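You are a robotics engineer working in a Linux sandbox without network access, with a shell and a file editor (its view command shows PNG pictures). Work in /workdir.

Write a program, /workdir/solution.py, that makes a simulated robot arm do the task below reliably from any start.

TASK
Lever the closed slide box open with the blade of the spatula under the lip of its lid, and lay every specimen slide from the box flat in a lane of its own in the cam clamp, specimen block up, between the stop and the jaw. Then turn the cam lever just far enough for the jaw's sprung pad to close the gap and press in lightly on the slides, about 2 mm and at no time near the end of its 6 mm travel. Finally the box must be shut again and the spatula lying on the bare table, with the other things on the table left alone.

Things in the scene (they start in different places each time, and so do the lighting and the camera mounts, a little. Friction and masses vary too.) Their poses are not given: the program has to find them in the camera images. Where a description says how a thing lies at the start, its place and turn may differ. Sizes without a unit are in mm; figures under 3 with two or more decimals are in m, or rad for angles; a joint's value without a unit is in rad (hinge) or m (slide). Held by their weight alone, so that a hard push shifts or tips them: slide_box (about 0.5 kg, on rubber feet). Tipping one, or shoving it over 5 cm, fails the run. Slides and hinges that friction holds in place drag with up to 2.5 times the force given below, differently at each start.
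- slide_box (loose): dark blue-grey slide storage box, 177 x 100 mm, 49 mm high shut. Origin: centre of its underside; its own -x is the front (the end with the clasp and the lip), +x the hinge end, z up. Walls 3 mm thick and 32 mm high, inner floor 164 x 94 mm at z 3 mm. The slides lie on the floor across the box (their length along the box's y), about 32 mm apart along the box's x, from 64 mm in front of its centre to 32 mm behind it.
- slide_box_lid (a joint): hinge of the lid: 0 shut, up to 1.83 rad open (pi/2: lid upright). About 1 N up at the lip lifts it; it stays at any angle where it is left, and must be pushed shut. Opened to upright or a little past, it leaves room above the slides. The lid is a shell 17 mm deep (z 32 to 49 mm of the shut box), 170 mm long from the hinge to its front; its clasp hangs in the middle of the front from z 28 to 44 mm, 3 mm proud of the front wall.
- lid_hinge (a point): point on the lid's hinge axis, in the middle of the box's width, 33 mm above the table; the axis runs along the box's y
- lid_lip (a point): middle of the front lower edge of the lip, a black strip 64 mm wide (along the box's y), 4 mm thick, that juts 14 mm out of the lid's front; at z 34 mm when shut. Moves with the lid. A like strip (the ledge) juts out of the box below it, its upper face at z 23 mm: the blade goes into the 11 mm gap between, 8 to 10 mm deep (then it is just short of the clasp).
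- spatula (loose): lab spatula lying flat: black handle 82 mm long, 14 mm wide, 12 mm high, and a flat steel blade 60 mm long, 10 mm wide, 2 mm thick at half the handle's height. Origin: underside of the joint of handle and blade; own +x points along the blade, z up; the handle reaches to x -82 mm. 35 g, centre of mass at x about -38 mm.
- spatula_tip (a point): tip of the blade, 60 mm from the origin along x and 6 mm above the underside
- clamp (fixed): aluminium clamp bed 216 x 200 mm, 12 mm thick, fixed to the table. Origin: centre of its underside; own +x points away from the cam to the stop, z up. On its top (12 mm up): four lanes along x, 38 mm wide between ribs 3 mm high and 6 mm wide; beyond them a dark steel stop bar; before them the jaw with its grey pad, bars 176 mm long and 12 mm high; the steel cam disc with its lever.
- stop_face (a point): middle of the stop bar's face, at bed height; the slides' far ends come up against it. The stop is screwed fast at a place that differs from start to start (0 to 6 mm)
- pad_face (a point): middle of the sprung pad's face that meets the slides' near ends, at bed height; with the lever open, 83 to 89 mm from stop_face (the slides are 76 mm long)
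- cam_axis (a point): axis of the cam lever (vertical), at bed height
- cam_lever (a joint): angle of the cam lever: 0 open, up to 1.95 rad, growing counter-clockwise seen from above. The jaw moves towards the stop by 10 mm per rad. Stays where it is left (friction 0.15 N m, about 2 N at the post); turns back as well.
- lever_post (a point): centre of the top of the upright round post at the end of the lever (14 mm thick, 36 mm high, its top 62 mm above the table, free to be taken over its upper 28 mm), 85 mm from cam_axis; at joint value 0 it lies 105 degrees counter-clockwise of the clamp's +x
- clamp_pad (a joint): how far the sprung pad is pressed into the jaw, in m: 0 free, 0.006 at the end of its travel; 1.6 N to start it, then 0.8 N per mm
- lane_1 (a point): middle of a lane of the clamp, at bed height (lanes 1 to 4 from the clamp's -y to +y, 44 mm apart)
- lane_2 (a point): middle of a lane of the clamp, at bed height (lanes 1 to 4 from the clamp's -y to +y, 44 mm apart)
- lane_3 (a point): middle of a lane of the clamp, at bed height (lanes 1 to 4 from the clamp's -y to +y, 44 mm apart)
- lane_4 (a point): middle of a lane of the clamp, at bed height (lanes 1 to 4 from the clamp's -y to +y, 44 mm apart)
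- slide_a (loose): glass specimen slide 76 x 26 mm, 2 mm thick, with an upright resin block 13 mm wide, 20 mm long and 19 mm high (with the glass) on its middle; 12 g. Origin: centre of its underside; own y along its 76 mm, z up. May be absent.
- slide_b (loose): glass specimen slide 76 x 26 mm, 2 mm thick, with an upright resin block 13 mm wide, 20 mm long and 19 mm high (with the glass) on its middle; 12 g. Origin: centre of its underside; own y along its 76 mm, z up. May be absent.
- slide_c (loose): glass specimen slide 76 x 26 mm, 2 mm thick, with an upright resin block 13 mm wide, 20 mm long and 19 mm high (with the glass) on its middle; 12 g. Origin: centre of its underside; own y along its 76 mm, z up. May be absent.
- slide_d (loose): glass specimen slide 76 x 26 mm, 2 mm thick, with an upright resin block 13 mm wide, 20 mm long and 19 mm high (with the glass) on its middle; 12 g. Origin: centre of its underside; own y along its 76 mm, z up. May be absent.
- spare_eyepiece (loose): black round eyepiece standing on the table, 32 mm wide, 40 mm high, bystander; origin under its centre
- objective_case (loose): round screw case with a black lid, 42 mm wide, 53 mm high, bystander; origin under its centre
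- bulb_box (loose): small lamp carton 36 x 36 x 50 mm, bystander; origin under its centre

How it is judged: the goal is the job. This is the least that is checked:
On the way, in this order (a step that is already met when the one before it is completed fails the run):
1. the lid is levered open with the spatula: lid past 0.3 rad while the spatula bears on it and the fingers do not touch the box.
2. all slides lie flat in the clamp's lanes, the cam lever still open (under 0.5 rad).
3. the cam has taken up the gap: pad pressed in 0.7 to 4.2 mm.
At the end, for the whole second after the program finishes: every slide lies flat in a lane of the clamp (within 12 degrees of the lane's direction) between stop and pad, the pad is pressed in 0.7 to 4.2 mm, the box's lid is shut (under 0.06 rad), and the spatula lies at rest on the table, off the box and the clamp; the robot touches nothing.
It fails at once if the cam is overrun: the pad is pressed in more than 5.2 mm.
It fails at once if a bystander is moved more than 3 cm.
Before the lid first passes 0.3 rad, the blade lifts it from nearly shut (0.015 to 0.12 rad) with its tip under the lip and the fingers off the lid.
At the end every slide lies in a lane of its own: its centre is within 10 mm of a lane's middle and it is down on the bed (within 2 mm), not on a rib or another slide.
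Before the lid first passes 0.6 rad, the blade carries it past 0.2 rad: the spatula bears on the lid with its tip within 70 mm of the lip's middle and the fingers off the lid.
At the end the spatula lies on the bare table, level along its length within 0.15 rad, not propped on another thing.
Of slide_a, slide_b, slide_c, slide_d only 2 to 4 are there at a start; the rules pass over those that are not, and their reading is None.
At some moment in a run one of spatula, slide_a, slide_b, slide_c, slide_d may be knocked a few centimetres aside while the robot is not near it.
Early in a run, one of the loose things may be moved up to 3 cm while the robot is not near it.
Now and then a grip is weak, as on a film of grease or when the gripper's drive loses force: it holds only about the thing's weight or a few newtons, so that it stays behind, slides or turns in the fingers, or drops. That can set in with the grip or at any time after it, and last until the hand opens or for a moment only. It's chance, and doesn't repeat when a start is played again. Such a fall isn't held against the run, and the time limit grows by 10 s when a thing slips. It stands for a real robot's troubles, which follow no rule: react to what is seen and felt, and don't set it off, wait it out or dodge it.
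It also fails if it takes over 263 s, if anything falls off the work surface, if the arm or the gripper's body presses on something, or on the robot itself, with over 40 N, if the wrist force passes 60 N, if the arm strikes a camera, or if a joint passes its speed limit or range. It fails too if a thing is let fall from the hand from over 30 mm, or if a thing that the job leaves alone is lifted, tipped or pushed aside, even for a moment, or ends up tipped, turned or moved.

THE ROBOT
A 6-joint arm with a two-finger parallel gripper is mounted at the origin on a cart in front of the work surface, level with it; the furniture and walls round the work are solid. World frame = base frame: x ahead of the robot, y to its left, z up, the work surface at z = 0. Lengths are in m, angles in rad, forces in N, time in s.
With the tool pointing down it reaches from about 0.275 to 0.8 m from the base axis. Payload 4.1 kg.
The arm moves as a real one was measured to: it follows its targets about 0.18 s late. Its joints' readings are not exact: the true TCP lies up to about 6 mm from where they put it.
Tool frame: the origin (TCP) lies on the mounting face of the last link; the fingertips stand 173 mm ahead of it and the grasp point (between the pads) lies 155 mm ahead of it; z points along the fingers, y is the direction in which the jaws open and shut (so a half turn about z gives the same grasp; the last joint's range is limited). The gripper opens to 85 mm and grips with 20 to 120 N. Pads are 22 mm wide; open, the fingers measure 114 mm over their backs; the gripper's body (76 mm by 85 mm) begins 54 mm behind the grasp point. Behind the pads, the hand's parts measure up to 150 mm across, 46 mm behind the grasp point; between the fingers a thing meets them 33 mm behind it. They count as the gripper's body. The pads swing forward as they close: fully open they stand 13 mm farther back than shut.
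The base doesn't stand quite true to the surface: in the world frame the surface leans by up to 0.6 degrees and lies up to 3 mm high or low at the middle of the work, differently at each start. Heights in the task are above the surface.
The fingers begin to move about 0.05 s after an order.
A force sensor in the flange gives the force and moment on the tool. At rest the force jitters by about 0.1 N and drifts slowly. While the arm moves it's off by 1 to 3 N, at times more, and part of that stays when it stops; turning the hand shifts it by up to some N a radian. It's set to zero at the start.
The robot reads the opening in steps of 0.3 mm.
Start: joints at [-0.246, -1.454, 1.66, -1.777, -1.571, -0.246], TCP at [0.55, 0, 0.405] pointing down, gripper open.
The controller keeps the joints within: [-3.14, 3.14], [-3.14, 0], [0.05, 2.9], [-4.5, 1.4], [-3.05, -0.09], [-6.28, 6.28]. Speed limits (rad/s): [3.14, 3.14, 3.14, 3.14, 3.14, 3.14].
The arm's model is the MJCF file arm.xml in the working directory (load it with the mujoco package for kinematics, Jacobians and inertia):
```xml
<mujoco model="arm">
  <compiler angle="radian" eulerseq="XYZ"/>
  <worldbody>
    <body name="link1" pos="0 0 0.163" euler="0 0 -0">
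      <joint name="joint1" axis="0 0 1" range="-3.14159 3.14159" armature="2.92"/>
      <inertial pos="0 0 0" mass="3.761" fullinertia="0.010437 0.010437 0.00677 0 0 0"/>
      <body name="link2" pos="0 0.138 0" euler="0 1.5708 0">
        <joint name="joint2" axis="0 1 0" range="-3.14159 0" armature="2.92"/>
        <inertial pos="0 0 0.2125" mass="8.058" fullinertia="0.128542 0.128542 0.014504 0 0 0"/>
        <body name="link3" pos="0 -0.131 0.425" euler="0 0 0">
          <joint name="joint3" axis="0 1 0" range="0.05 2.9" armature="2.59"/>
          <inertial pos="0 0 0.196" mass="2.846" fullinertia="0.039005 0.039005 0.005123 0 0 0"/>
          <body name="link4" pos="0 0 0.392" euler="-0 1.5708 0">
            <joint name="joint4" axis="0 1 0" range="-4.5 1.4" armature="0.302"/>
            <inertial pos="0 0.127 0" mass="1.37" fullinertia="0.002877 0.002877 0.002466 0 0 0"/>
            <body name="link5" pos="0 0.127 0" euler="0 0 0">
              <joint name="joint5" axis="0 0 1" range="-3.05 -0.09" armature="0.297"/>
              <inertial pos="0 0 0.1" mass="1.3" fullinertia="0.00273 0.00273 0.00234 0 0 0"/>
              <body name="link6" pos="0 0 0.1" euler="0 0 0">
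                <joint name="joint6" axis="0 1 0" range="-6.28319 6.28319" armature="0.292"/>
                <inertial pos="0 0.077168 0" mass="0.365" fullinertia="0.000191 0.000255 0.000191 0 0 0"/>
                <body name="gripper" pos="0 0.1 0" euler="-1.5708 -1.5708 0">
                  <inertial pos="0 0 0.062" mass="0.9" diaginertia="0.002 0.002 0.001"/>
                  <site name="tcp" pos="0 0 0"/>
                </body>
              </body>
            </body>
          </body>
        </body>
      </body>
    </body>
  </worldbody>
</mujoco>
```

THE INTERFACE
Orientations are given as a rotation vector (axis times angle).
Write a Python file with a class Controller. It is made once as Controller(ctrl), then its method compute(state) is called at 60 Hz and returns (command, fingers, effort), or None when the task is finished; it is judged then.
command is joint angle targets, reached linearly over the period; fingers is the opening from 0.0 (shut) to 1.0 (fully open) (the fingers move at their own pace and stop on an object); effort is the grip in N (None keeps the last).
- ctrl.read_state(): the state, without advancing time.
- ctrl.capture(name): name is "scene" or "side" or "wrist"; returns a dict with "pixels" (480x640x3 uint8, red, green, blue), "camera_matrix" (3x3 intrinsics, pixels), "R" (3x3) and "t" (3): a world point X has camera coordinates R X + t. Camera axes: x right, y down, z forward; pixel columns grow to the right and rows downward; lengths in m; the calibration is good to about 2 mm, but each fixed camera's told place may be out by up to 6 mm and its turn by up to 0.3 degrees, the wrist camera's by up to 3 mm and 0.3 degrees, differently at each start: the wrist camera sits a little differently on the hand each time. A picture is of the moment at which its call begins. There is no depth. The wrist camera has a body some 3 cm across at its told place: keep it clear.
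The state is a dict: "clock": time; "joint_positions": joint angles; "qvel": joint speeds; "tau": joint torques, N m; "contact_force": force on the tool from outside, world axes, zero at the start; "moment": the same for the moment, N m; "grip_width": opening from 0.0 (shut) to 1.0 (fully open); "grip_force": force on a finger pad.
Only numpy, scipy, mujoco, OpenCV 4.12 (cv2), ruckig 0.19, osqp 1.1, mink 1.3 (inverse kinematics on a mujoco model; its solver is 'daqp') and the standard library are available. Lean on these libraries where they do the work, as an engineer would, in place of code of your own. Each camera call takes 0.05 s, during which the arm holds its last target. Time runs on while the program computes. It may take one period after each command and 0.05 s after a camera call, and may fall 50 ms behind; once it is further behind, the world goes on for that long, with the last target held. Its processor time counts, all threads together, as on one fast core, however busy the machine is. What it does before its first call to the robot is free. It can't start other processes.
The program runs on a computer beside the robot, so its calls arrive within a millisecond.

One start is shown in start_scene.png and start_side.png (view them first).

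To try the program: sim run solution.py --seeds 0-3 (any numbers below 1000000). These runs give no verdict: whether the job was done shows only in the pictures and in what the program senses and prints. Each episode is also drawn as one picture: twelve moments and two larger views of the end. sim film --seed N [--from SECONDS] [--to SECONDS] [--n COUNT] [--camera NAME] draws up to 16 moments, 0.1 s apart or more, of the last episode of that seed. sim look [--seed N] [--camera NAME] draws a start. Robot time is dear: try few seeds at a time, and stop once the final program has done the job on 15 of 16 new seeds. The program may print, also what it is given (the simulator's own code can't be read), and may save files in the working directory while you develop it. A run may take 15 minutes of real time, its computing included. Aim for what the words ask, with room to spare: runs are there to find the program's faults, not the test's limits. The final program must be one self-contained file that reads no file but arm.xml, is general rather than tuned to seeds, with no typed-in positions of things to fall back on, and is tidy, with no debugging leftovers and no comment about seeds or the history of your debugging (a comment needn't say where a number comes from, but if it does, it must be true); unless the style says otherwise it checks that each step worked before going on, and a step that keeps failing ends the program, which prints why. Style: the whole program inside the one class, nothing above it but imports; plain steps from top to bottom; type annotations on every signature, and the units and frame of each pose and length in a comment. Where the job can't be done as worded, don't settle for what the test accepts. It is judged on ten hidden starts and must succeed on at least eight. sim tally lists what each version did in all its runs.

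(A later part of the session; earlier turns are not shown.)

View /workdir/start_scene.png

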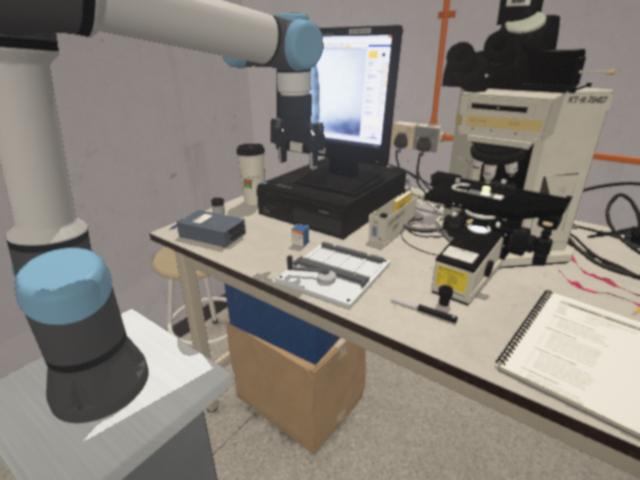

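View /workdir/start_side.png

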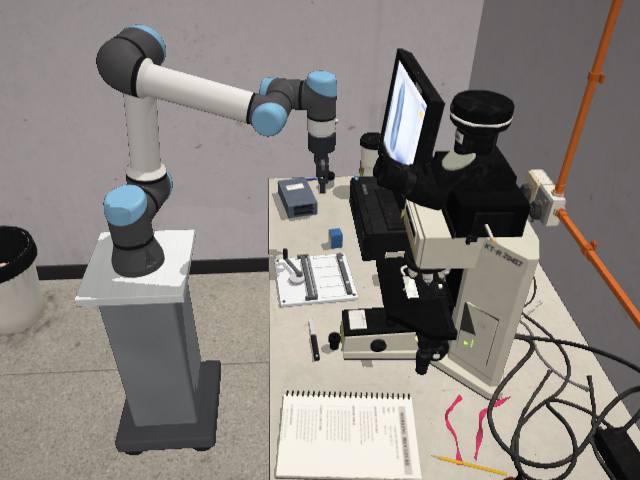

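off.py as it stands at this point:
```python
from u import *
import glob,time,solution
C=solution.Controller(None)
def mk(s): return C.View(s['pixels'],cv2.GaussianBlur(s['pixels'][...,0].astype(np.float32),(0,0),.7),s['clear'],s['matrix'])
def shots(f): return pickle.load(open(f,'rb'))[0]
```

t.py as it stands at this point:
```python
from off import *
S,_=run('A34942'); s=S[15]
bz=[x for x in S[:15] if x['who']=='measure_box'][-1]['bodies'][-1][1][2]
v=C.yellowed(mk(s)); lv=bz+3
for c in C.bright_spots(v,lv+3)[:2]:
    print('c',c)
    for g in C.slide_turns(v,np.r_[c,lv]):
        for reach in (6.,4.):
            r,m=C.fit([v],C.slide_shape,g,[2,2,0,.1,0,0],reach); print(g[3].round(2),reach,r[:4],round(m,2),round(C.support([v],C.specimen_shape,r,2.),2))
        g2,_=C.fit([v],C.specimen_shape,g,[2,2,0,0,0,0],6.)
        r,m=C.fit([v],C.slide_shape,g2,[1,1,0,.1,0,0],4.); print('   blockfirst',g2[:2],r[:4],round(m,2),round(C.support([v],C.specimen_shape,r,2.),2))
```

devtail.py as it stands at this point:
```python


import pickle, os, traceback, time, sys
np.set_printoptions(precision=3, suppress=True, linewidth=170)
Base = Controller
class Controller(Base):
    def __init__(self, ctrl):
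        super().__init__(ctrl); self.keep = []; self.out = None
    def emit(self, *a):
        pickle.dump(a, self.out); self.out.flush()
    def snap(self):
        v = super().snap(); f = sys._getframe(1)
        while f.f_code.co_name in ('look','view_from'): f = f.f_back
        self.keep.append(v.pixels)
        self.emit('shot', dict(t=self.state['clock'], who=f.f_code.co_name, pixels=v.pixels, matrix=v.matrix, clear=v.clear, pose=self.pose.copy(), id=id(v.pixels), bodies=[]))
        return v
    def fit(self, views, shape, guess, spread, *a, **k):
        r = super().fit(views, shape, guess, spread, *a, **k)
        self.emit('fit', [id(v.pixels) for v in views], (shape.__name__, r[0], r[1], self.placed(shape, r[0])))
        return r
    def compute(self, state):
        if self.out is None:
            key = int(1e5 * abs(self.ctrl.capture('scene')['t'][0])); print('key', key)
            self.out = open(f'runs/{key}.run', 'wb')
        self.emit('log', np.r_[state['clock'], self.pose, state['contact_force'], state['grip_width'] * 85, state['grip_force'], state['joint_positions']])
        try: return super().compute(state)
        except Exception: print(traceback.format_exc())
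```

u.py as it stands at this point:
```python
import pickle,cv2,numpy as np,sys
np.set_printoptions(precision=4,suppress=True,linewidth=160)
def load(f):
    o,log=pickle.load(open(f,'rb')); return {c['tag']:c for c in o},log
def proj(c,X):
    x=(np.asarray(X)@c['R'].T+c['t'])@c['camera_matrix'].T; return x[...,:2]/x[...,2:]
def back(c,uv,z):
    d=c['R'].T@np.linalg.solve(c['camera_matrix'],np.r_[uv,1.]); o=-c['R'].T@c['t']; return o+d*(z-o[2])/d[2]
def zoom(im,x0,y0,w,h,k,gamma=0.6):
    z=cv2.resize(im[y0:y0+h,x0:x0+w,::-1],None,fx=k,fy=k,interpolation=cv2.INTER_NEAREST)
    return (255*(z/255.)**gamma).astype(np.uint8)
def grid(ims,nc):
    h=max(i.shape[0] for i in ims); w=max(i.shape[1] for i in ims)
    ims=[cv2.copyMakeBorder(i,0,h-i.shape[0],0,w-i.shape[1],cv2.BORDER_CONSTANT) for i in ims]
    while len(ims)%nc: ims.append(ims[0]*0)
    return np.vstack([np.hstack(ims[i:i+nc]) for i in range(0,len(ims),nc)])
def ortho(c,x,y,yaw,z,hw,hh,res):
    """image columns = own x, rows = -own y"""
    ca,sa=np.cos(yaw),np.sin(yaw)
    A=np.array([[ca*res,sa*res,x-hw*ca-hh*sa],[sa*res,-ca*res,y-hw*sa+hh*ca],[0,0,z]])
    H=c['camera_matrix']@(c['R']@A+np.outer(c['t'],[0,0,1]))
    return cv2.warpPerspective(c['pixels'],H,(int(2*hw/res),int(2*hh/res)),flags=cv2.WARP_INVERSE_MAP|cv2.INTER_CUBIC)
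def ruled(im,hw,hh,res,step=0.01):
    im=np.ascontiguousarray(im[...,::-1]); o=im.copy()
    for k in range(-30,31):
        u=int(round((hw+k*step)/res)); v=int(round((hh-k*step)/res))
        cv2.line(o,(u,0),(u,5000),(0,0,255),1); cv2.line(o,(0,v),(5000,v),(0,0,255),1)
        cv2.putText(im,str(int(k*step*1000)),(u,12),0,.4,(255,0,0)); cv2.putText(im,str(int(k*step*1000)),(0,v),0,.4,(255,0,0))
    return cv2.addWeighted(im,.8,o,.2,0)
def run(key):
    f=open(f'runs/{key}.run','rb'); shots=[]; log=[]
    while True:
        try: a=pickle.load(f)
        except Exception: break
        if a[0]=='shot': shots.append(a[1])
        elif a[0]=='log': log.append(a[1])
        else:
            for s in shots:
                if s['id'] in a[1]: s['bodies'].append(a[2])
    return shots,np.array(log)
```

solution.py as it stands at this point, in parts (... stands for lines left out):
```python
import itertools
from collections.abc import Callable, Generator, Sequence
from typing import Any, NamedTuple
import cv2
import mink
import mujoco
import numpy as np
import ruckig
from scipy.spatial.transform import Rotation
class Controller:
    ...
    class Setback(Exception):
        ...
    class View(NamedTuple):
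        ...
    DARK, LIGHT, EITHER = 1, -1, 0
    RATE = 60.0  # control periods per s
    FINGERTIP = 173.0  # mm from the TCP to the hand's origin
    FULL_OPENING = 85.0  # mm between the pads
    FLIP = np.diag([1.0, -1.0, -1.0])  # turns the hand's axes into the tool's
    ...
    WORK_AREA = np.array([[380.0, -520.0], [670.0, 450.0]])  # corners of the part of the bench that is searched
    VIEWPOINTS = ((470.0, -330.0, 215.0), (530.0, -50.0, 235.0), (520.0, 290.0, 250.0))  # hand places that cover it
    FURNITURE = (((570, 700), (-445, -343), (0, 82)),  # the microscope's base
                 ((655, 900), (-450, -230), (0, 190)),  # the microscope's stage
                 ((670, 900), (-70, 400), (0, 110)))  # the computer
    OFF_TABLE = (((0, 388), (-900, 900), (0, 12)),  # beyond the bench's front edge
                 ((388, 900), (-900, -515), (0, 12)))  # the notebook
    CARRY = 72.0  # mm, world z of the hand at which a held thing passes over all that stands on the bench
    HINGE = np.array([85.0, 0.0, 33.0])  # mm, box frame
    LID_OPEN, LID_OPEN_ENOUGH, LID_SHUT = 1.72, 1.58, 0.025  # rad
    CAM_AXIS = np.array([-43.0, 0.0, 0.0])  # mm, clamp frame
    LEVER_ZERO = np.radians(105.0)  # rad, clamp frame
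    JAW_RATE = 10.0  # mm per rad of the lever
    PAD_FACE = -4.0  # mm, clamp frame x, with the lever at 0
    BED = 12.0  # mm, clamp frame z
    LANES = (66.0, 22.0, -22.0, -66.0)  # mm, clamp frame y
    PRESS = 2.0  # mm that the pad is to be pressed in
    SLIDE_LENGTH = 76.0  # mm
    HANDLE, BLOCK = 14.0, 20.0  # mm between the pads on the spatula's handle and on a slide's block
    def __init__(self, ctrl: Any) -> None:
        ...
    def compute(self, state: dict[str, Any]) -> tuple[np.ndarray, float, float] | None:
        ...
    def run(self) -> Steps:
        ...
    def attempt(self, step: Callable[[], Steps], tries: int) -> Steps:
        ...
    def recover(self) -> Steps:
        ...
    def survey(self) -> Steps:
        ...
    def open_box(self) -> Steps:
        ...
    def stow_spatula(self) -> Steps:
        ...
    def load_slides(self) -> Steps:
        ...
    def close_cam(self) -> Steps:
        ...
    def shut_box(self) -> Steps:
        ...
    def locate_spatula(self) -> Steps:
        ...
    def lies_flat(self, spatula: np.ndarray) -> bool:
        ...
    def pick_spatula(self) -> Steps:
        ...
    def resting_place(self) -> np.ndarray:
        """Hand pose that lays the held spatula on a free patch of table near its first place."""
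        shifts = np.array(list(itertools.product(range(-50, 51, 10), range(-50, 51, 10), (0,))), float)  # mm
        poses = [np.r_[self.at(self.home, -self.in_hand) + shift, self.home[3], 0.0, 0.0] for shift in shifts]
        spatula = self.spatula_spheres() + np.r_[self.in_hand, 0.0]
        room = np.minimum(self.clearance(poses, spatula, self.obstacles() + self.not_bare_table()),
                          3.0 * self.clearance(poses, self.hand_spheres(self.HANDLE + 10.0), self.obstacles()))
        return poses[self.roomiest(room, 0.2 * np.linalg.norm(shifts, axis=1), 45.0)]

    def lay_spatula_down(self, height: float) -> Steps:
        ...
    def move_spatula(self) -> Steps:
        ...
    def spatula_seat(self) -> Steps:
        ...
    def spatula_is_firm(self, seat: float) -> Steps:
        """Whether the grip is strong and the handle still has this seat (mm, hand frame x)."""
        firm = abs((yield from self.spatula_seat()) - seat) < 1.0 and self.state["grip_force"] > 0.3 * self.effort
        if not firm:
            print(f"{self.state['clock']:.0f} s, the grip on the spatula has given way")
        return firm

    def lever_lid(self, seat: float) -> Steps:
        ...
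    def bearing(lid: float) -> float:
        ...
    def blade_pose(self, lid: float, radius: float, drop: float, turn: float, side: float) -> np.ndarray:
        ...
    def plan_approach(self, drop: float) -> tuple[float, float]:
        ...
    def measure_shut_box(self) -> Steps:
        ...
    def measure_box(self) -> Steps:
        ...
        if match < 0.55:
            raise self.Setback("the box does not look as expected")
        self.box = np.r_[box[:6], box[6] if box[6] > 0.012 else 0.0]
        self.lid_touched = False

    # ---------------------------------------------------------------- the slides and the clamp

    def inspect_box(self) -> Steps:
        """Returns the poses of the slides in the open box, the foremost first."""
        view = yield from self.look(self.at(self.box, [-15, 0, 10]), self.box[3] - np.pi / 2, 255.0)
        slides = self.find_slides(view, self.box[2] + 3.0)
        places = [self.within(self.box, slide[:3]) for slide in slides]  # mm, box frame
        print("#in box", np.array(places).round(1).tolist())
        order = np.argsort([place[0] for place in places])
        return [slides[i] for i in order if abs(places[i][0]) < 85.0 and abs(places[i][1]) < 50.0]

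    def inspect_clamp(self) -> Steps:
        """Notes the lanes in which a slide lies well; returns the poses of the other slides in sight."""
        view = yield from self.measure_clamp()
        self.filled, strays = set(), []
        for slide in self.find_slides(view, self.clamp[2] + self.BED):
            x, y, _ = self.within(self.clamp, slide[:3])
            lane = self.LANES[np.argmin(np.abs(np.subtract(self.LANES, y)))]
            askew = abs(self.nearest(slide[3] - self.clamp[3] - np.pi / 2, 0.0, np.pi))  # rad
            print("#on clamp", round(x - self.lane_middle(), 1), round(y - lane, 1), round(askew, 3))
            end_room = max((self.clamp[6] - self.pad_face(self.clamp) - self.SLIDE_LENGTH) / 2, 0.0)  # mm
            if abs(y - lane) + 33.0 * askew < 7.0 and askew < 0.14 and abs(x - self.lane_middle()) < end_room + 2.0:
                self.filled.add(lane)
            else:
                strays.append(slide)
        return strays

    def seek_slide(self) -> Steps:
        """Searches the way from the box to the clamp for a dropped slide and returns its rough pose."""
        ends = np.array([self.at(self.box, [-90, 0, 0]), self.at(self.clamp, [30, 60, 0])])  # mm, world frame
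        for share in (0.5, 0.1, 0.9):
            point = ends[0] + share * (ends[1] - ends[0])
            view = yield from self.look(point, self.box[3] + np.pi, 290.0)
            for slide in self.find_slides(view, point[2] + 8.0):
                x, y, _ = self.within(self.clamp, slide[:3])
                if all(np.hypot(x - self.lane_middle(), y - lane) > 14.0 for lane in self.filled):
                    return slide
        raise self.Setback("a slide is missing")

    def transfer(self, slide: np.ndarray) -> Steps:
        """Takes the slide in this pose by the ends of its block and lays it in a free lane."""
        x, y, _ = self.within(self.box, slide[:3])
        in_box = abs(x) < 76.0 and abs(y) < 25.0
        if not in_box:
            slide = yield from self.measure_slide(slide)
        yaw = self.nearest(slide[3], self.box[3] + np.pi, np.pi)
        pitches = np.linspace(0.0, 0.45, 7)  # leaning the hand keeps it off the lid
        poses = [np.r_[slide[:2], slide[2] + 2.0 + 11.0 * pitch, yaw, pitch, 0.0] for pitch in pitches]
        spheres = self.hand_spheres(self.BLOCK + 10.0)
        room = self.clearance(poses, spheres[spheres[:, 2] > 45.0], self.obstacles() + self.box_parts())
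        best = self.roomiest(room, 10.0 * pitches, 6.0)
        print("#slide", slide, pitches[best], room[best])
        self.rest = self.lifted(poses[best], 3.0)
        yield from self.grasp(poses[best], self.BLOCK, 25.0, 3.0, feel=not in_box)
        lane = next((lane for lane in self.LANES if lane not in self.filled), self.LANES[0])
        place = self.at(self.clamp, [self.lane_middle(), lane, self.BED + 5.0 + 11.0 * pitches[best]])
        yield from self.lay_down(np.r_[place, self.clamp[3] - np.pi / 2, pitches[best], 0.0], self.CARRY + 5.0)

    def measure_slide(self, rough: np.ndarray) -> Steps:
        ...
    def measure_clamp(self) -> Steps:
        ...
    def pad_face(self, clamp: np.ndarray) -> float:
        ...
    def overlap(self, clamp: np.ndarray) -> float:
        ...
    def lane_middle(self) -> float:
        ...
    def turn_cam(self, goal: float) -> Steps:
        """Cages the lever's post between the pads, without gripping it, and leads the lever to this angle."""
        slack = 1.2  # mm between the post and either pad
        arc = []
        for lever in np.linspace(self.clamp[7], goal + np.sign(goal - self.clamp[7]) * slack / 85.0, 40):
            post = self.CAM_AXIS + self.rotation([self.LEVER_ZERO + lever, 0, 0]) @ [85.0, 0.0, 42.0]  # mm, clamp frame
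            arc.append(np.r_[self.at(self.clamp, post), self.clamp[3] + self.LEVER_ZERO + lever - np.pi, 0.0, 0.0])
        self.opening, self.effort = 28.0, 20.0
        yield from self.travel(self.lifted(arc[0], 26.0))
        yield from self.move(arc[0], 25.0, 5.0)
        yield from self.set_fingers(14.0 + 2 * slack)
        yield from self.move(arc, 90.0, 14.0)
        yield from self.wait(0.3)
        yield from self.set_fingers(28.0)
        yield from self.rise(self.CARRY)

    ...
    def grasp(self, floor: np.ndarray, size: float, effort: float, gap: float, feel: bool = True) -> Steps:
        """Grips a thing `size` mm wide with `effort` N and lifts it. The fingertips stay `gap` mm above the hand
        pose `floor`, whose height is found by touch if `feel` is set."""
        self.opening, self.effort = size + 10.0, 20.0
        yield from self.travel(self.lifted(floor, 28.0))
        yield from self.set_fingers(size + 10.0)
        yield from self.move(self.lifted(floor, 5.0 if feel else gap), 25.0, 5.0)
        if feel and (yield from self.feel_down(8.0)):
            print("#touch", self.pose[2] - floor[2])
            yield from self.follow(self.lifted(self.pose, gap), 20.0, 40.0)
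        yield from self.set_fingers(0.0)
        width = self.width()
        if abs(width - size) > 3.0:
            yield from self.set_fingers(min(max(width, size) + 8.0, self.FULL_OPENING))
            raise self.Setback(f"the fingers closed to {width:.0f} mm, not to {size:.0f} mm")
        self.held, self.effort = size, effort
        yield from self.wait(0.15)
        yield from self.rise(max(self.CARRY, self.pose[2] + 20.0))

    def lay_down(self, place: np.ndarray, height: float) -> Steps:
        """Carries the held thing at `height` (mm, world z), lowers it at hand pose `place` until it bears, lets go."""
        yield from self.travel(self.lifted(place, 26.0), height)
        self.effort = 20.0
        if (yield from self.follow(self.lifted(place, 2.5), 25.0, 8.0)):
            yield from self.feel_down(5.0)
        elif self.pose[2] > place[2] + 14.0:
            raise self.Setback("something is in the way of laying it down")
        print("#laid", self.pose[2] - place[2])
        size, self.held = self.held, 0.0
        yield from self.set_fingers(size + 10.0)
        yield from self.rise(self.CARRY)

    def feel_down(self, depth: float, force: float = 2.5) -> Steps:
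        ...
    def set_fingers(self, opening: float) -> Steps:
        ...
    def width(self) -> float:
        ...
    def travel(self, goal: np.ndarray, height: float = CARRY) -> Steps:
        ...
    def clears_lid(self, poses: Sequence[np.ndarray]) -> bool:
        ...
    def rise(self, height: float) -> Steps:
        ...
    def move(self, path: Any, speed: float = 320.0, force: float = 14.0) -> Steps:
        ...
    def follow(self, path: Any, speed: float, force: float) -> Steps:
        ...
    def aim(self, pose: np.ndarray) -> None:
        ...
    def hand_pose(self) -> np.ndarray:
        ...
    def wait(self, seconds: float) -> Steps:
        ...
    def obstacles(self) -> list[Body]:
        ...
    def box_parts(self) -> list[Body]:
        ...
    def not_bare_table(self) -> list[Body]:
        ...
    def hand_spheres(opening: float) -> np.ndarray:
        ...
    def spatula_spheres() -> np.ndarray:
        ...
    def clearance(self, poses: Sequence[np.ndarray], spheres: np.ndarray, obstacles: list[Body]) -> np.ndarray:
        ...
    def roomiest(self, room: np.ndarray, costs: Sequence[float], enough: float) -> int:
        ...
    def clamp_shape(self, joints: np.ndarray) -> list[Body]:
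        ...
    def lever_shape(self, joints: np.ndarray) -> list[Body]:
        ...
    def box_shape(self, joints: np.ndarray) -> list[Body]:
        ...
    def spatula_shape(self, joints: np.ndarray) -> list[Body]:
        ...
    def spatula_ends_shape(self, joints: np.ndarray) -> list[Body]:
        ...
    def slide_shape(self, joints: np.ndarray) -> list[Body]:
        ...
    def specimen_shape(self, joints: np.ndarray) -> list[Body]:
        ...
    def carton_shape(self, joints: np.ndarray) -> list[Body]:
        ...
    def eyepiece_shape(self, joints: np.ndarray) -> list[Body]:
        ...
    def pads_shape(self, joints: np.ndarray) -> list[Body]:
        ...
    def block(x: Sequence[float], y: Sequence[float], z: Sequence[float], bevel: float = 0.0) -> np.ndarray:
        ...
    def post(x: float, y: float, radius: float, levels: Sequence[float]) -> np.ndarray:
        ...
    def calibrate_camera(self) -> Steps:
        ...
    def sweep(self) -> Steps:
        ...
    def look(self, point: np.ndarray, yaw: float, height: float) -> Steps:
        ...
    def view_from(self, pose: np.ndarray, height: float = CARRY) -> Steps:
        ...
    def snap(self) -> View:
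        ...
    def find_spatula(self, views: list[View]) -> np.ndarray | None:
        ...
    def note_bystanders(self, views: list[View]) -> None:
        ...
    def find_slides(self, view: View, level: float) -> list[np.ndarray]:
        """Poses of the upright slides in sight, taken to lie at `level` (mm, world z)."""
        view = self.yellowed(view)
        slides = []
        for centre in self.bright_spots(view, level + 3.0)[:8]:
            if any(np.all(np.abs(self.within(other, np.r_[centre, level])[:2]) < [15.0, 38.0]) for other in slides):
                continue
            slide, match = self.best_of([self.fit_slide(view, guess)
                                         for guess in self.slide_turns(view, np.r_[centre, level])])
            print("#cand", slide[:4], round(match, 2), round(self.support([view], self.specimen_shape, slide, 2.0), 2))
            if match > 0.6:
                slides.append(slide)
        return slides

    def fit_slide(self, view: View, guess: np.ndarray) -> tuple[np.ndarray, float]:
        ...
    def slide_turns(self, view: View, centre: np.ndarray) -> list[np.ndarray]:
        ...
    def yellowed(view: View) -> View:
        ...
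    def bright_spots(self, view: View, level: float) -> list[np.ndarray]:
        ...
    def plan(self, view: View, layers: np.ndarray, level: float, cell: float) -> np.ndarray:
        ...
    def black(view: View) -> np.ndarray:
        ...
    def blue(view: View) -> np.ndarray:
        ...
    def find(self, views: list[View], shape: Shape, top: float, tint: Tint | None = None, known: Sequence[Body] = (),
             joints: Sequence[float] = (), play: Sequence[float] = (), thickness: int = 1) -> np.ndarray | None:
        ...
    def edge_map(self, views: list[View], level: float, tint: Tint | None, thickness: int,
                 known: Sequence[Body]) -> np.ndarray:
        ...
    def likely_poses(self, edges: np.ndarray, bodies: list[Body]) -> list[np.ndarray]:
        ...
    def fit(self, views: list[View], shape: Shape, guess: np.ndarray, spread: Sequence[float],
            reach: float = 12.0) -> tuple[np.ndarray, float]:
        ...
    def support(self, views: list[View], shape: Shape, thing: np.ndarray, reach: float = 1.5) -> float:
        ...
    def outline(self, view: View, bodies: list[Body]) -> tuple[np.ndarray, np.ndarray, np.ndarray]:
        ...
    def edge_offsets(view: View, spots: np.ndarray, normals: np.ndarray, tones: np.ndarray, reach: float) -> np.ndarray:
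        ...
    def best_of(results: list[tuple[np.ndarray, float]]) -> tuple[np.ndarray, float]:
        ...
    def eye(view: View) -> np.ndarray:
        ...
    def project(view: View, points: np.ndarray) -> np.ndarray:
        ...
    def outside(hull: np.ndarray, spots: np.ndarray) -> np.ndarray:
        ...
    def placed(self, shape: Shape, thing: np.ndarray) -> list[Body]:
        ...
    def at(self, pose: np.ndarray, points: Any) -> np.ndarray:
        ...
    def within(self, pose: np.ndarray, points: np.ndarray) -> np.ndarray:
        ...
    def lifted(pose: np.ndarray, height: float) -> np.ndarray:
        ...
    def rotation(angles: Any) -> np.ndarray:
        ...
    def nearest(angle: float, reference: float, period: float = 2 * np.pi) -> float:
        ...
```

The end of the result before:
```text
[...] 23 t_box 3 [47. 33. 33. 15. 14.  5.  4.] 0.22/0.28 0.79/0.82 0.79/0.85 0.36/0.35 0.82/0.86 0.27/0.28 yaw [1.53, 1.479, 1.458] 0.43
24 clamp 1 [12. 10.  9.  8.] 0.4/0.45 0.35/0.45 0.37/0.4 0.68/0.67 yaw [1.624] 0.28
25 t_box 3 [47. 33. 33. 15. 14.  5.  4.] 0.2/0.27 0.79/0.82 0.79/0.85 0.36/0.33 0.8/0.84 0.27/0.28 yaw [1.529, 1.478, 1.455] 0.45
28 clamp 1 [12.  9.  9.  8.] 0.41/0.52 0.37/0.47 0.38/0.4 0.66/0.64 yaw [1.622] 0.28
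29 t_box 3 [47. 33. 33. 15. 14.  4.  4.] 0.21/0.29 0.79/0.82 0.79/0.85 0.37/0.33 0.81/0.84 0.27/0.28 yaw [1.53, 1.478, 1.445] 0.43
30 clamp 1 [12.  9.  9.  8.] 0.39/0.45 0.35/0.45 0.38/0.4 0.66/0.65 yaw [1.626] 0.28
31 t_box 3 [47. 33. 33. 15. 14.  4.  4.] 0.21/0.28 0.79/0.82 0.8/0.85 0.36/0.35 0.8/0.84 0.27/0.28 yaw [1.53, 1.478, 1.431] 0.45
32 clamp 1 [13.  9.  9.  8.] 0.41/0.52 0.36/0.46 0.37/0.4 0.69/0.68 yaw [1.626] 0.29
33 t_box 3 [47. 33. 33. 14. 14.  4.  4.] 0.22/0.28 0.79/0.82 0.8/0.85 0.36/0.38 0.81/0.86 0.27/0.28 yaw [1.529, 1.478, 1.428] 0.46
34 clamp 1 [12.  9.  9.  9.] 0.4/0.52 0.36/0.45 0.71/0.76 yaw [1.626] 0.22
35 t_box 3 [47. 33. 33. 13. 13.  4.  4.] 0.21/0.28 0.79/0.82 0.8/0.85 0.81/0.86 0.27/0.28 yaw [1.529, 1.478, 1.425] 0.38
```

```bash
cd /workdir && python - <<'E'
s=open('solution.py').read()
def rep(a,b):
    global s
    assert s.count(a)==1,(s.count(a),a)
    s=s.replace(a,b)
rep("if match > 0.6:\n                slides.append","if match > 0.57:\n                slides.append")
rep('''        firm = abs((yield from self.spatula_seat()) - seat) < 1.0 and self.state["grip_force"] > 0.3 * self.effort
''','''        firm = -2.0 < (yield from self.spatula_seat()) - seat < 1.0 and self.state["grip_force"] > 0.3 * self.effort
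''')
rep('''        slack = 1.2  # mm between the post and either pad
''','''        slack, flex = 1.2, 1.4  # mm between the post and either pad, and that the pushing finger gives
''')
rep("* slack / 85.0, 40)","* (slack + flex) / 85.0, 40)")
rep("range(-50, 51, 10), range(-50, 51, 10)","range(-60, 61, 10), range(-60, 61, 10)")
rep("0.2 * np.linalg.norm(shifts, axis=1), 45.0)","0.2 * np.linalg.norm(shifts, axis=1), 75.0)")
rep("self.lifted(floor, 5.0 if feel else gap), 25.0, 5.0)","self.lifted(floor, 5.0 if feel else gap), 17.0, 5.0)")
rep("self.lifted(place, 2.5), 25.0, 8.0)","self.lifted(place, 2.5), 17.0, 6.0)")
a=s.index("    def inspect_box"); b=s.index("    def seek_slide")
s=s[:a]+'''    def inspect_box(self) -> Steps:
        """Returns the poses of the slides in the open box, the foremost first. A box that seems empty is looked at
        from a second place."""
        for spot, height in (([-15, 0, 10], 255.0), ([-45, -10, 10], 280.0)):  # mm, box frame; mm above it
            view = yield from self.look(self.at(self.box, spot), self.box[3] - np.pi / 2, height)
            slides = self.find_slides(view, self.box[2] + 3.0)
            places = self.within(self.box, np.reshape(slides, (-1, 6))[:, :3])  # mm, box frame
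            print("#in box", places.round(1).tolist())
            inside = [slides[i] for i in np.argsort(places[:, 0]) if np.all(np.abs(places[i, :2]) < [85.0, 50.0])]
            if inside:
                break
        return inside

    def inspect_clamp(self) -> Steps:
        """Notes the lanes in which a slide lies well; returns the poses of the other slides in sight. If a slide
        seems to have gone, the clamp is looked at from a second place."""
        level = self.clamp[2] + self.BED  # mm, world z
        slides = self.find_slides((yield from self.measure_clamp()), level)
        if len(slides) < len(self.filled):
            view = yield from self.look(self.at(self.clamp, [45, 0, self.BED]), self.clamp[3] - np.pi / 2, 270.0)
            slides += [slide for slide in self.find_slides(view, level)
                       if all(np.linalg.norm(slide[:2] - other[:2]) > 15.0 for other in slides)]
        self.filled, strays = set(), []
        for slide in slides:
            x, y, _ = self.within(self.clamp, slide[:3])
            lane = self.LANES[np.argmin(np.abs(np.subtract(self.LANES, y)))]
            askew = abs(self.nearest(slide[3] - self.clamp[3] - np.pi / 2, 0.0, np.pi))  # rad
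            print("#on clamp", round(x - self.lane_middle(), 1), round(y - lane, 1), round(askew, 3))
            end_room = max((self.clamp[6] - self.pad_face(self.clamp) - self.SLIDE_LENGTH) / 2, 0.0)  # mm
            if abs(y - lane) + 33.0 * askew < 7.0 and askew < 0.14 and abs(x - self.lane_middle()) < end_room + 2.0:
                self.filled.add(lane)
            else:
                strays.append(slide)
        return strays

'''+s[b:]
rep('''pitches[best], 0.0], self.CARRY + 5.0)
''','''pitches[best], 0.0], self.CARRY + 5.0)
        self.filled.add(lane)
''')
open('solution.py','w').write(s)
d=open('devtail.py').read()
d=d.replace("pixels=v.pixels, matrix=v.matrix, clear=v.clear","pixels=np.array(v.pixels[:420]), matrix=v.matrix, clear=v.clear[:1,:1], wide=self.width()>80")
open('devtail.py','w').write(d)
u=open('u.py').read()
u=u.replace("if a[0]=='shot': shots.append(a[1])","""if a[0]=='shot':
            s=a[1]
            if 'wide' in s:
                s['pixels']=np.pad(s['pixels'],((0,60),(0,0),(0,0))); c=np.zeros((480,640),np.uint8)
                if s['wide']: c[:318],c[:405,182:388]=1,1
                else: c[:288,:240],c[:288,325:]=1,1
                s['clear']=c
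            shots.append(s)""")
open('u.py','w').write(u)
E
rm -f runs/*.pkl runs/3*.run; cat solution.py devtail.py > dev.py; time sim run dev.py --seeds 1,2,4 > o.txt 2>&1; grep -v -E "#find|# (carton|eye)|#cand|#spots" o.txt | cut -c1-200
```

```text
seed 1: ran (111.42 s, 6.39 s of it while the program computed)
  peaks (forces smoothed over 0.04 s; joint_speed as a share of its limit): {'wrist_N': 9.6, 'joint_speed': 0.6}
  printed:
    key 35893
    #camera [ 0.785 -1.585 -1.317] 0.8419747162825307
    #clamp [ 538.021 -100.578    0.861   -0.069   -0.       0.002   83.95     0.189   -0.067] 0.9133063454435618 0.8932041927285798 -10.062979656985888
    #spatula [ 508.679 -368.121   -0.313    1.886    0.009    0.   ] 0.9430803815029681
    #pick -34.0 -0.19999999999999998 8.07551770421432
    #touch 1.312426711394206
    #seat 0.4 77
    #shut box [566.947 304.978   0.299   1.716  -0.007   0.004   0.   ] 0.9688428115773352
    #approach (np.float64(-0.5235987755982988), 20.0) 15.222370161078175
    #seat -0.0 77
    #seat 0.3 76
    #seat 0.1 77
    #seat -0.1 77
    #seat -0.3 77
    #laid 4.067314586062932
    #box [566.564 305.634   0.281   1.715  -0.007   0.007   1.711] 0.9292722669489871
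    #in box [[-11.4, 2.5, 3.1], [30.0, -1.4, 2.8]]
    #slide [565.754 294.002   3.281   2.149   0.      0.   ] 0.0 12.128945731892863
    #laid -0.7930826418290025
    #clamp [ 537.97  -100.507    0.905   -0.069   -0.       0.001   83.93     0.189   -0.057] 0.9155394368314667 0.8774162540758624 -10.040934202516794
    #on clamp 0.1 -0.3 0.008
    #in box [[30.1, -1.3, 2.8]]
    #slide [563.576 335.57    3.281   1.694   0.      0.   ] 0.0 9.816289581282291
    #laid -0.7319268309181304
    #clamp [ 537.964 -100.522    0.822   -0.069   -0.001   -0.      83.949    0.19    -0.053] 0.9139305665653249 0.8822209197001519 -10.048656523585535
    #on clamp 0.2 -0.2 0.017
    #on clamp 0.3 0.5 0.031
    #in box []
    #in box []
    #clamp [ 537.967 -100.539    0.882   -0.07    -0.       0.001   83.956    0.19    -0.069] 0.9144998562195958 0.8861687760997188 -10.060387970929327
    #on clamp 0.1 -0.2 0.013
    #on clamp 0.3 0.1 0.019
    #clamp [ 537.874 -100.369    1.01    -0.07    -0.002    0.003   84.039    1.397    1.707] 0.8969756550907572 0.7929170166469042 1.9339136441040807
    #on clamp -0.0 -0.4 0.01
    #on clamp -0.1 0.3 0.026
    #box [566.58  305.485   0.429   1.715  -0.007   0.006  -0.002] 0.9703783673065661
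    #spatula [ 467.889 -368.811   -0.179    1.886    0.009    0.   ] 0.9390468835680383
    #clamp [ 537.954 -100.377    1.043   -0.07    -0.       0.003   83.948    1.397    1.856] 0.8882655764005788 0.9156085579421358 2.0237650100442153
    #on clamp -0.0 -0.4 0.009
    #on clamp -0.0 0.4 0.027
    Done: 2 slides clamped, pad pressed in 1.9 mm, lid at 0.000 rad, spatula on the table
seed 2: ran (173.52 s, 9.2 s of it while the program computed)
  peaks (forces smoothed over 0.04 s; joint_speed as a share of its limit): {'wrist_N': 14.73, 'joint_speed': 0.61}
  printed:
    key 36328
    #camera [ 1.751  0.768 -0.332] 0.8468852957187173
    #clamp [530.836 -99.745   0.534   0.052  -0.005   0.008  84.172   0.02   -0.033] 0.9612351178700111 0.8641406750067148 -11.971518890031987
    #spatula [ 509.736 -310.901   -3.199    1.794   -0.001    0.   ] 0.9409808670920117
    #pick -38.0 -0.25 7.554231343021044
    #touch 1.2192632600108033
    19 s, open_box: it slipped out of the fingers
    #spatula [ 511.616 -310.382   -3.218    1.791    0.003    0.   ] 0.947080054276136
    #pick -38.0 -0.25 7.668856771505091
    #touch 1.1183144863901044
    #seat 0.1 76
    #shut box [502.639 305.435   2.535   1.516  -0.009  -0.001   0.   ] 0.964144924664558
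    #approach (np.float64(0.0), 0.0) 49.58356091249641
    #seat -0.2 76
    #seat 0.3 76
    #seat 0.1 76
    #seat -0.2 76
    #seat -0.7 76
    #laid 4.02848733073837
    #box [502.263 306.074   2.406   1.517  -0.008  -0.001   1.716] 0.8802291849772287
    #in box [[0.6, 1.8, 3.0], [33.6, 1.8, 2.7], [-25.5, 2.8, 3.2], [-51.5, 8.5, 3.4]]
    #slide [491.018 255.106   5.406   1.525   0.      0.   ] 0.0 12.243848942138037
    #laid -0.7761021093754756
    #clamp [530.744 -99.67    0.451   0.052  -0.004   0.007  84.223   0.02   -0.042] 0.9595991503476303 0.916686036664505 -12.018124170484086
    #on clamp -0.2 -0.1 0.03
    #in box [[0.7, 1.9, 3.0], [33.7, 1.9, 2.7], [-25.4, 2.9, 3.2]]
    #slide [497.985 280.858   5.406   1.531   0.      0.   ] 0.0 12.243848942138037
    #laid -0.7504138880859337
    #clamp [530.755 -99.685   0.448   0.052  -0.004   0.008  84.224   0.02   -0.03 ] 0.9586594640801344 0.9170853320612089 -12.02111097710167
    #on clamp -0.3 -0.1 0.027
    #in box [[0.9, 1.9, 3.0], [33.7, 1.9, 2.7]]
    #slide [500.391 307.08    5.406   1.524   0.      0.   ] 0.0 12.243848942138037
    96 s, load_slides: something is in the way of laying it down
    #laid 0.23745740555680506
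    #clamp [530.818 -99.716   0.581   0.052  -0.004   0.008  84.187   0.02   -0.019] 0.9635823786540877 0.9072738656207283 -11.983736483158921
    #on clamp -0.3 -0.4 0.02
    #on clamp -0.1 0.1 0.042
    #in box [[1.0, 2.0, 3.0], [33.7, 1.9, 2.7]]
    #slide [500.284 307.141   5.406   1.521   0.      0.   ] 0.0 12.243848942138037
    #laid -1.052611589523007
    #clamp [530.752 -99.632   0.583   0.052  -0.003   0.008  84.181   0.02   -0.028] 0.9557291850702965 0.9120307601815869 -11.976774551570529
    #on clamp -0.2 0.7 0.009
    #on clamp -0.3 -0.3 0.019
    #on clamp -0.2 0.3 0.022
    #in box [[33.7, 1.8, 2.7]]
    #slide [502.211 339.753   5.406   1.529   0.      0.   ] 0.0 6.182680073946756
    #laid -1.2066028132424371
    #clamp [530.762 -99.681   0.45    0.052  -0.004   0.008  84.207   0.02   -0.036] 0.9610102055746315 0.9170460517531753 -12.006675518266462
    #on clamp -0.2 1.3 0.005
    #on clamp -0.2 0.7 0.01
    #on clamp -0.2 -0.3 0.032
    #on clamp -0.2 0.4 0.023
    #in box []
    #in box []
    #clamp [530.795 -99.742   0.601   0.052  -0.004   0.008  84.161   0.02   -0.015] 0.9615354448384732 0.9161273326588821 -11.957780910027807
    #on clamp -0.2 1.2 0.005
    #on clamp -0.2 0.7 0.003
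    #on clamp -0.2 -0.3 0.02
    #on clamp -0.2 0.3 0.022
    #clamp [530.758 -99.66    0.481   0.052  -0.004   0.008  84.264   1.409   1.708] 0.955037814955008 0.9106149113322459 1.8308770884685828
    #on clamp -0.2 1.3 0.004
    #on clamp -0.0 0.2 0.011
    #on clamp -0.1 0.9 0.006
    #on clamp 0.1 -0.1 0.024
    #box [502.098 305.525   2.54    1.516  -0.009  -0.001  -0.001] 0.9659017915150909
    #spatula [ 469.268 -321.424   -3.303    1.792   -0.004    0.   ] 0.9487446744310003
    #clamp [530.784 -99.639   0.645   0.052  -0.004   0.009  84.196   1.409   1.727] 0.9543382678648347 0.8949549141853002 1.8954582758130982
    #on clamp -0.2 1.1 0.005
    #on clamp 0.1 0.3 0.014
    #on clamp -0.1 0.8 0.005
    #on clamp 0.3 -0.0 0.036
    Done: 4 slides clamped, pad pressed in 1.7 mm, lid at 0.000 rad, spatula on the table
seed 4: ran (116.31 s, 6.38 s of it while the program computed)
  peaks (forces smoothed over 0.04 s; joint_speed as a share of its limit): {'wrist_N': 10.3, 'joint_speed': 0.6}
  printed:
    key 35971
    #camera [-0.801  0.492  1.564] 0.7946263424310289
    #clamp [527.596 -80.865   4.247   0.136  -0.      0.     82.872   0.043  -0.023] 0.9710217175184277 0.8957084886114132 -10.44111197414027
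    #spatula [ 478.15  -343.101    3.712    1.451    0.016    0.   ] 0.9444620195196597
    #pick -30.0 -0.04999999999999999 8.258198449402244
    #touch 0.8582317365991141
    #seat 0.4 81
    #shut box [518.202 213.391   3.632   1.386  -0.002   0.002   0.   ] 0.9622871229084755
    #approach (np.float64(0.6108652381980153), -10.0) 13.899093848941853
    #seat 0.1 81
    #seat 0.6 80
    #seat 0.4 81
    #seat 0.1 81
    #seat -0.3 81
    #laid 2.2546033494267927
    #box [517.98  214.2     3.682   1.385  -0.001   0.004   1.714] 0.9127236180067063
    #in box [[33.4, 4.9, 2.9], [-64.4, -1.8, 3.1]]
    #slide [507.902 150.526   6.682   1.381   0.      0.   ] 0.0 12.701161234404381
    51 s, load_slides: it slipped out of the fingers
    #clamp [527.579 -80.858   4.346   0.136   0.002   0.001  82.872   0.044  -0.023] 0.9706801235200961 0.9274636706494166 -10.43501267742387
    #in box [[33.4, 4.9, 2.9], [-64.4, -1.3, 3.1]]
    #slide [507.417 150.689   6.682   1.382   0.      0.   ] 0.0 12.701161234404381
    #laid -0.8231338658582565
    #clamp [527.532 -80.817   4.255   0.137   0.002   0.     82.876   0.044  -0.006] 0.9719031573622395 0.9292329368890335 -10.439241120091907
    #on clamp 0.3 -0.5 0.002
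    #in box [[33.4, 4.9, 2.9]]
    #slide [519.297 247.946   6.682   1.393   0.      0.   ] 0.0 6.6514249850472424
    #laid -0.3391259503609092
    #clamp [527.526 -80.784   4.298   0.136   0.002   0.001  82.87    0.044  -0.011] 0.9722797995490934 0.9282973358787489 -10.432013365815521
    #on clamp 0.3 -0.4 0.001
    #on clamp 0.3 0.2 0.002
    #in box []
    #in box []
    #clamp [527.544 -80.845   4.329   0.136   0.002   0.001  82.871   0.044  -0.01 ] 0.9713442947169694 0.9271018203187299 -10.429364411478858
    #on clamp 0.3 -0.5 0.006
    #on clamp 0.3 0.1 0.003
    #clamp [527.53  -80.749   4.273   0.136  -0.001   0.001  82.867   1.29    1.895] 0.9678738707144233 0.8856208289907573 2.0364668181165655
    #on clamp -0.1 -0.6 0.006
    #on clamp -0.1 -0.2 0.002
    #box [517.96  213.871   3.813   1.386  -0.002   0.004  -0.004] 0.9693408954738167
    #spatula [ 447.802 -323.269    3.613    1.45     0.009    0.   ] 0.9439657525663703
    #clamp [527.53  -80.737   4.364   0.136   0.      0.002  82.848   1.29    1.919] 0.9631404702407584 0.9109168376193985 2.0510762598475054
    #on clamp -0.1 -0.6 0.006
    #on clamp -0.1 -0.1 0.001
    Done: 2 slides clamped, pad pressed in 1.9 mm, lid at 0.000 rad, spatula on the table
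seed 1 drawn, picture: /workdir/pics/film_34_1.png
seed 2 drawn, picture: /workdir/pics/film_34_2.png
seed 4 drawn, picture: /workdir/pics/film_34_4.png
3 run

real	3m38.475s
user	0m0.030s
sys	0m0.008s
```

```bash
cd /workdir && awk '/^seed 2/,/^seed 4/' o.txt | sed -n '/497.985/,/96 s/p' | cut -c1-160; python - <<'E'
from u import *
S,_=run('36328'); print([(i,s['who'],round(s['t'])) for i,s in enumerate(S)])
E
```

View /workdir/pics/film_34_2.png

```text
    #cand [497.985 280.858   5.406   1.531] 0.8 0.84
    #cand [446.264 208.342   5.406   2.827] 0.27 0.28
    #in box [[0.7, 1.9, 3.0], [33.7, 1.9, 2.7], [-25.4, 2.9, 3.2]]
    #slide [497.985 280.858   5.406   1.531   0.      0.   ] 0.0 12.243848942138037
    #laid -0.7504138880859337
    #clamp [530.755 -99.685   0.448   0.052  -0.004   0.008  84.224   0.02   -0.03 ] 0.9586594640801344 0.9170853320612089 -12.02111097710167
    #spots [15. 11. 10.  9.  9.  9.]
    #cand [493.464 -84.238  12.451   0.477] 0.41 0.47
    #cand [567.179 -31.893  12.451   1.596] 0.66 0.79
    #cand [598.909 -78.126  12.451   1.427] 0.3 0.35
    #cand [ 607.176 -109.499   12.451    0.143] 0.4 0.51
    #cand [571.818 -75.43   12.451   1.598] 0.34 0.36
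    #spots [15.  6.  5.  5.  4.]
    #cand [494.134 -84.209  12.451   0.304] 0.36 0.35
    #cand [569.528 -75.472  12.451   1.6  ] 0.47 0.53
    #cand [598.385 -78.232  12.451   1.436] 0.29 0.35
    #cand [567.531 -31.98   12.451   1.652] 0.51 0.63
    #cand [593.033 -36.173  12.451   1.443] 0.33 0.38
    #on clamp -0.3 -0.1 0.027
    #spots [47. 35. 33.  4.  4.]
    #cand [592.211 449.046   5.406   2.898] 0.23 0.3
    #cand [500.391 307.08    5.406   1.524] 0.8 0.84
    #cand [502.202 339.752   5.406   1.529] 0.79 0.82
    #cand [446.074 208.098   5.406   2.83 ] 0.27 0.29
    #in box [[0.9, 1.9, 3.0], [33.7, 1.9, 2.7]]
    #slide [500.391 307.08    5.406   1.524   0.      0.   ] 0.0 12.243848942138037
    96 s, load_slides: something is in the way of laying it down
[(0, 'calibrate_camera', 0), (1, 'sweep', 2), (2, 'sweep', 4), (3, 'sweep', 6), (4, 'measure_clamp', 9), (5, 'locate_spatula', 12), (6, 'locate_spatula', 13), (7, 'locate_spatula', 21), (8, 'locate_spatula', 22), (9, 'spatula_seat', 29), (10, 'measure_shut_box', 32), (11, 'spatula_seat', 35), (12, 'spatula_seat', 38), (13, 'spatula_seat', 40), (14, 'spatula_seat', 41), (15, 'spatula_seat', 43), (16, 'measure_box', 54), (17, 'inspect_box', 55), (18, 'measure_clamp', 68), (19, 'inspect_box', 70), (20, 'measure_clamp', 83), (21, 'inspect_clamp', 84), (22, 'inspect_box', 87), (23, 'measure_clamp', 105), (24, 'inspect_box', 107), (25, 'measure_clamp', 120), (26, 'inspect_box', 123), (27, 'measure_clamp', 138), (28, 'inspect_box', 140), (29, 'inspect_box', 141), (30, 'measure_clamp', 143), (31, 'measure_clamp', 153), (32, 'measure_box', 164), (33, 'locate_spatula', 167), (34, 'locate_spatula', 168), (35, 'measure_clamp', 172)]
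```

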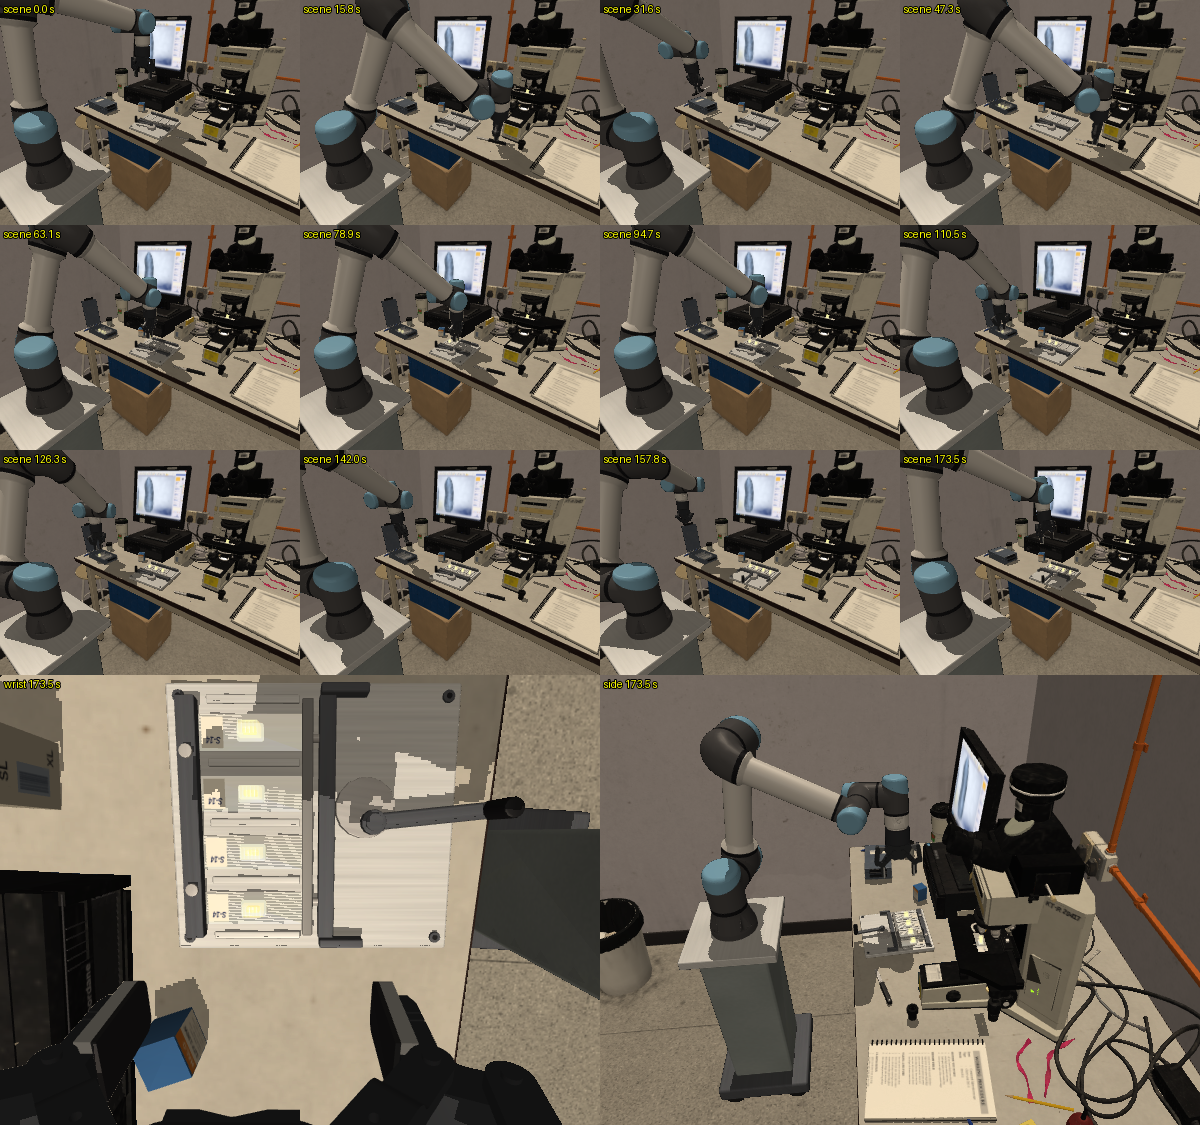

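```bash
cd /workdir && cp runs/36328.run runs/B36328.run && cat > t.py <<'E'
from off import *
S,_=run('36328'); ims=[]
for i in (20,21):
    s=S[i]; v=C.yellowed(mk(s))
    c=C.project(v,np.array([[569.,-55,15]]))[0].astype(int)
    x0,y0=c[0]-75,c[1]-70
    ims.append(zoom(s['pixels'],x0,y0,150,140,3,1.5))
    ims.append(zoom(np.dstack([np.clip((v.shade-60)*1.6,0,255)]*3).astype(np.uint8),x0,y0,150,140,3,1))
    p=s['pixels'].astype(np.float32)
    ims.append(zoom(np.dstack([np.clip((p[...,1]-p[...,0])*5+160,0,255)]*3).astype(np.uint8),x0,y0,150,140,3,1))
cv2.imwrite('a.png',grid(ims,3))
E
python t.py
```

View /workdir/a.png

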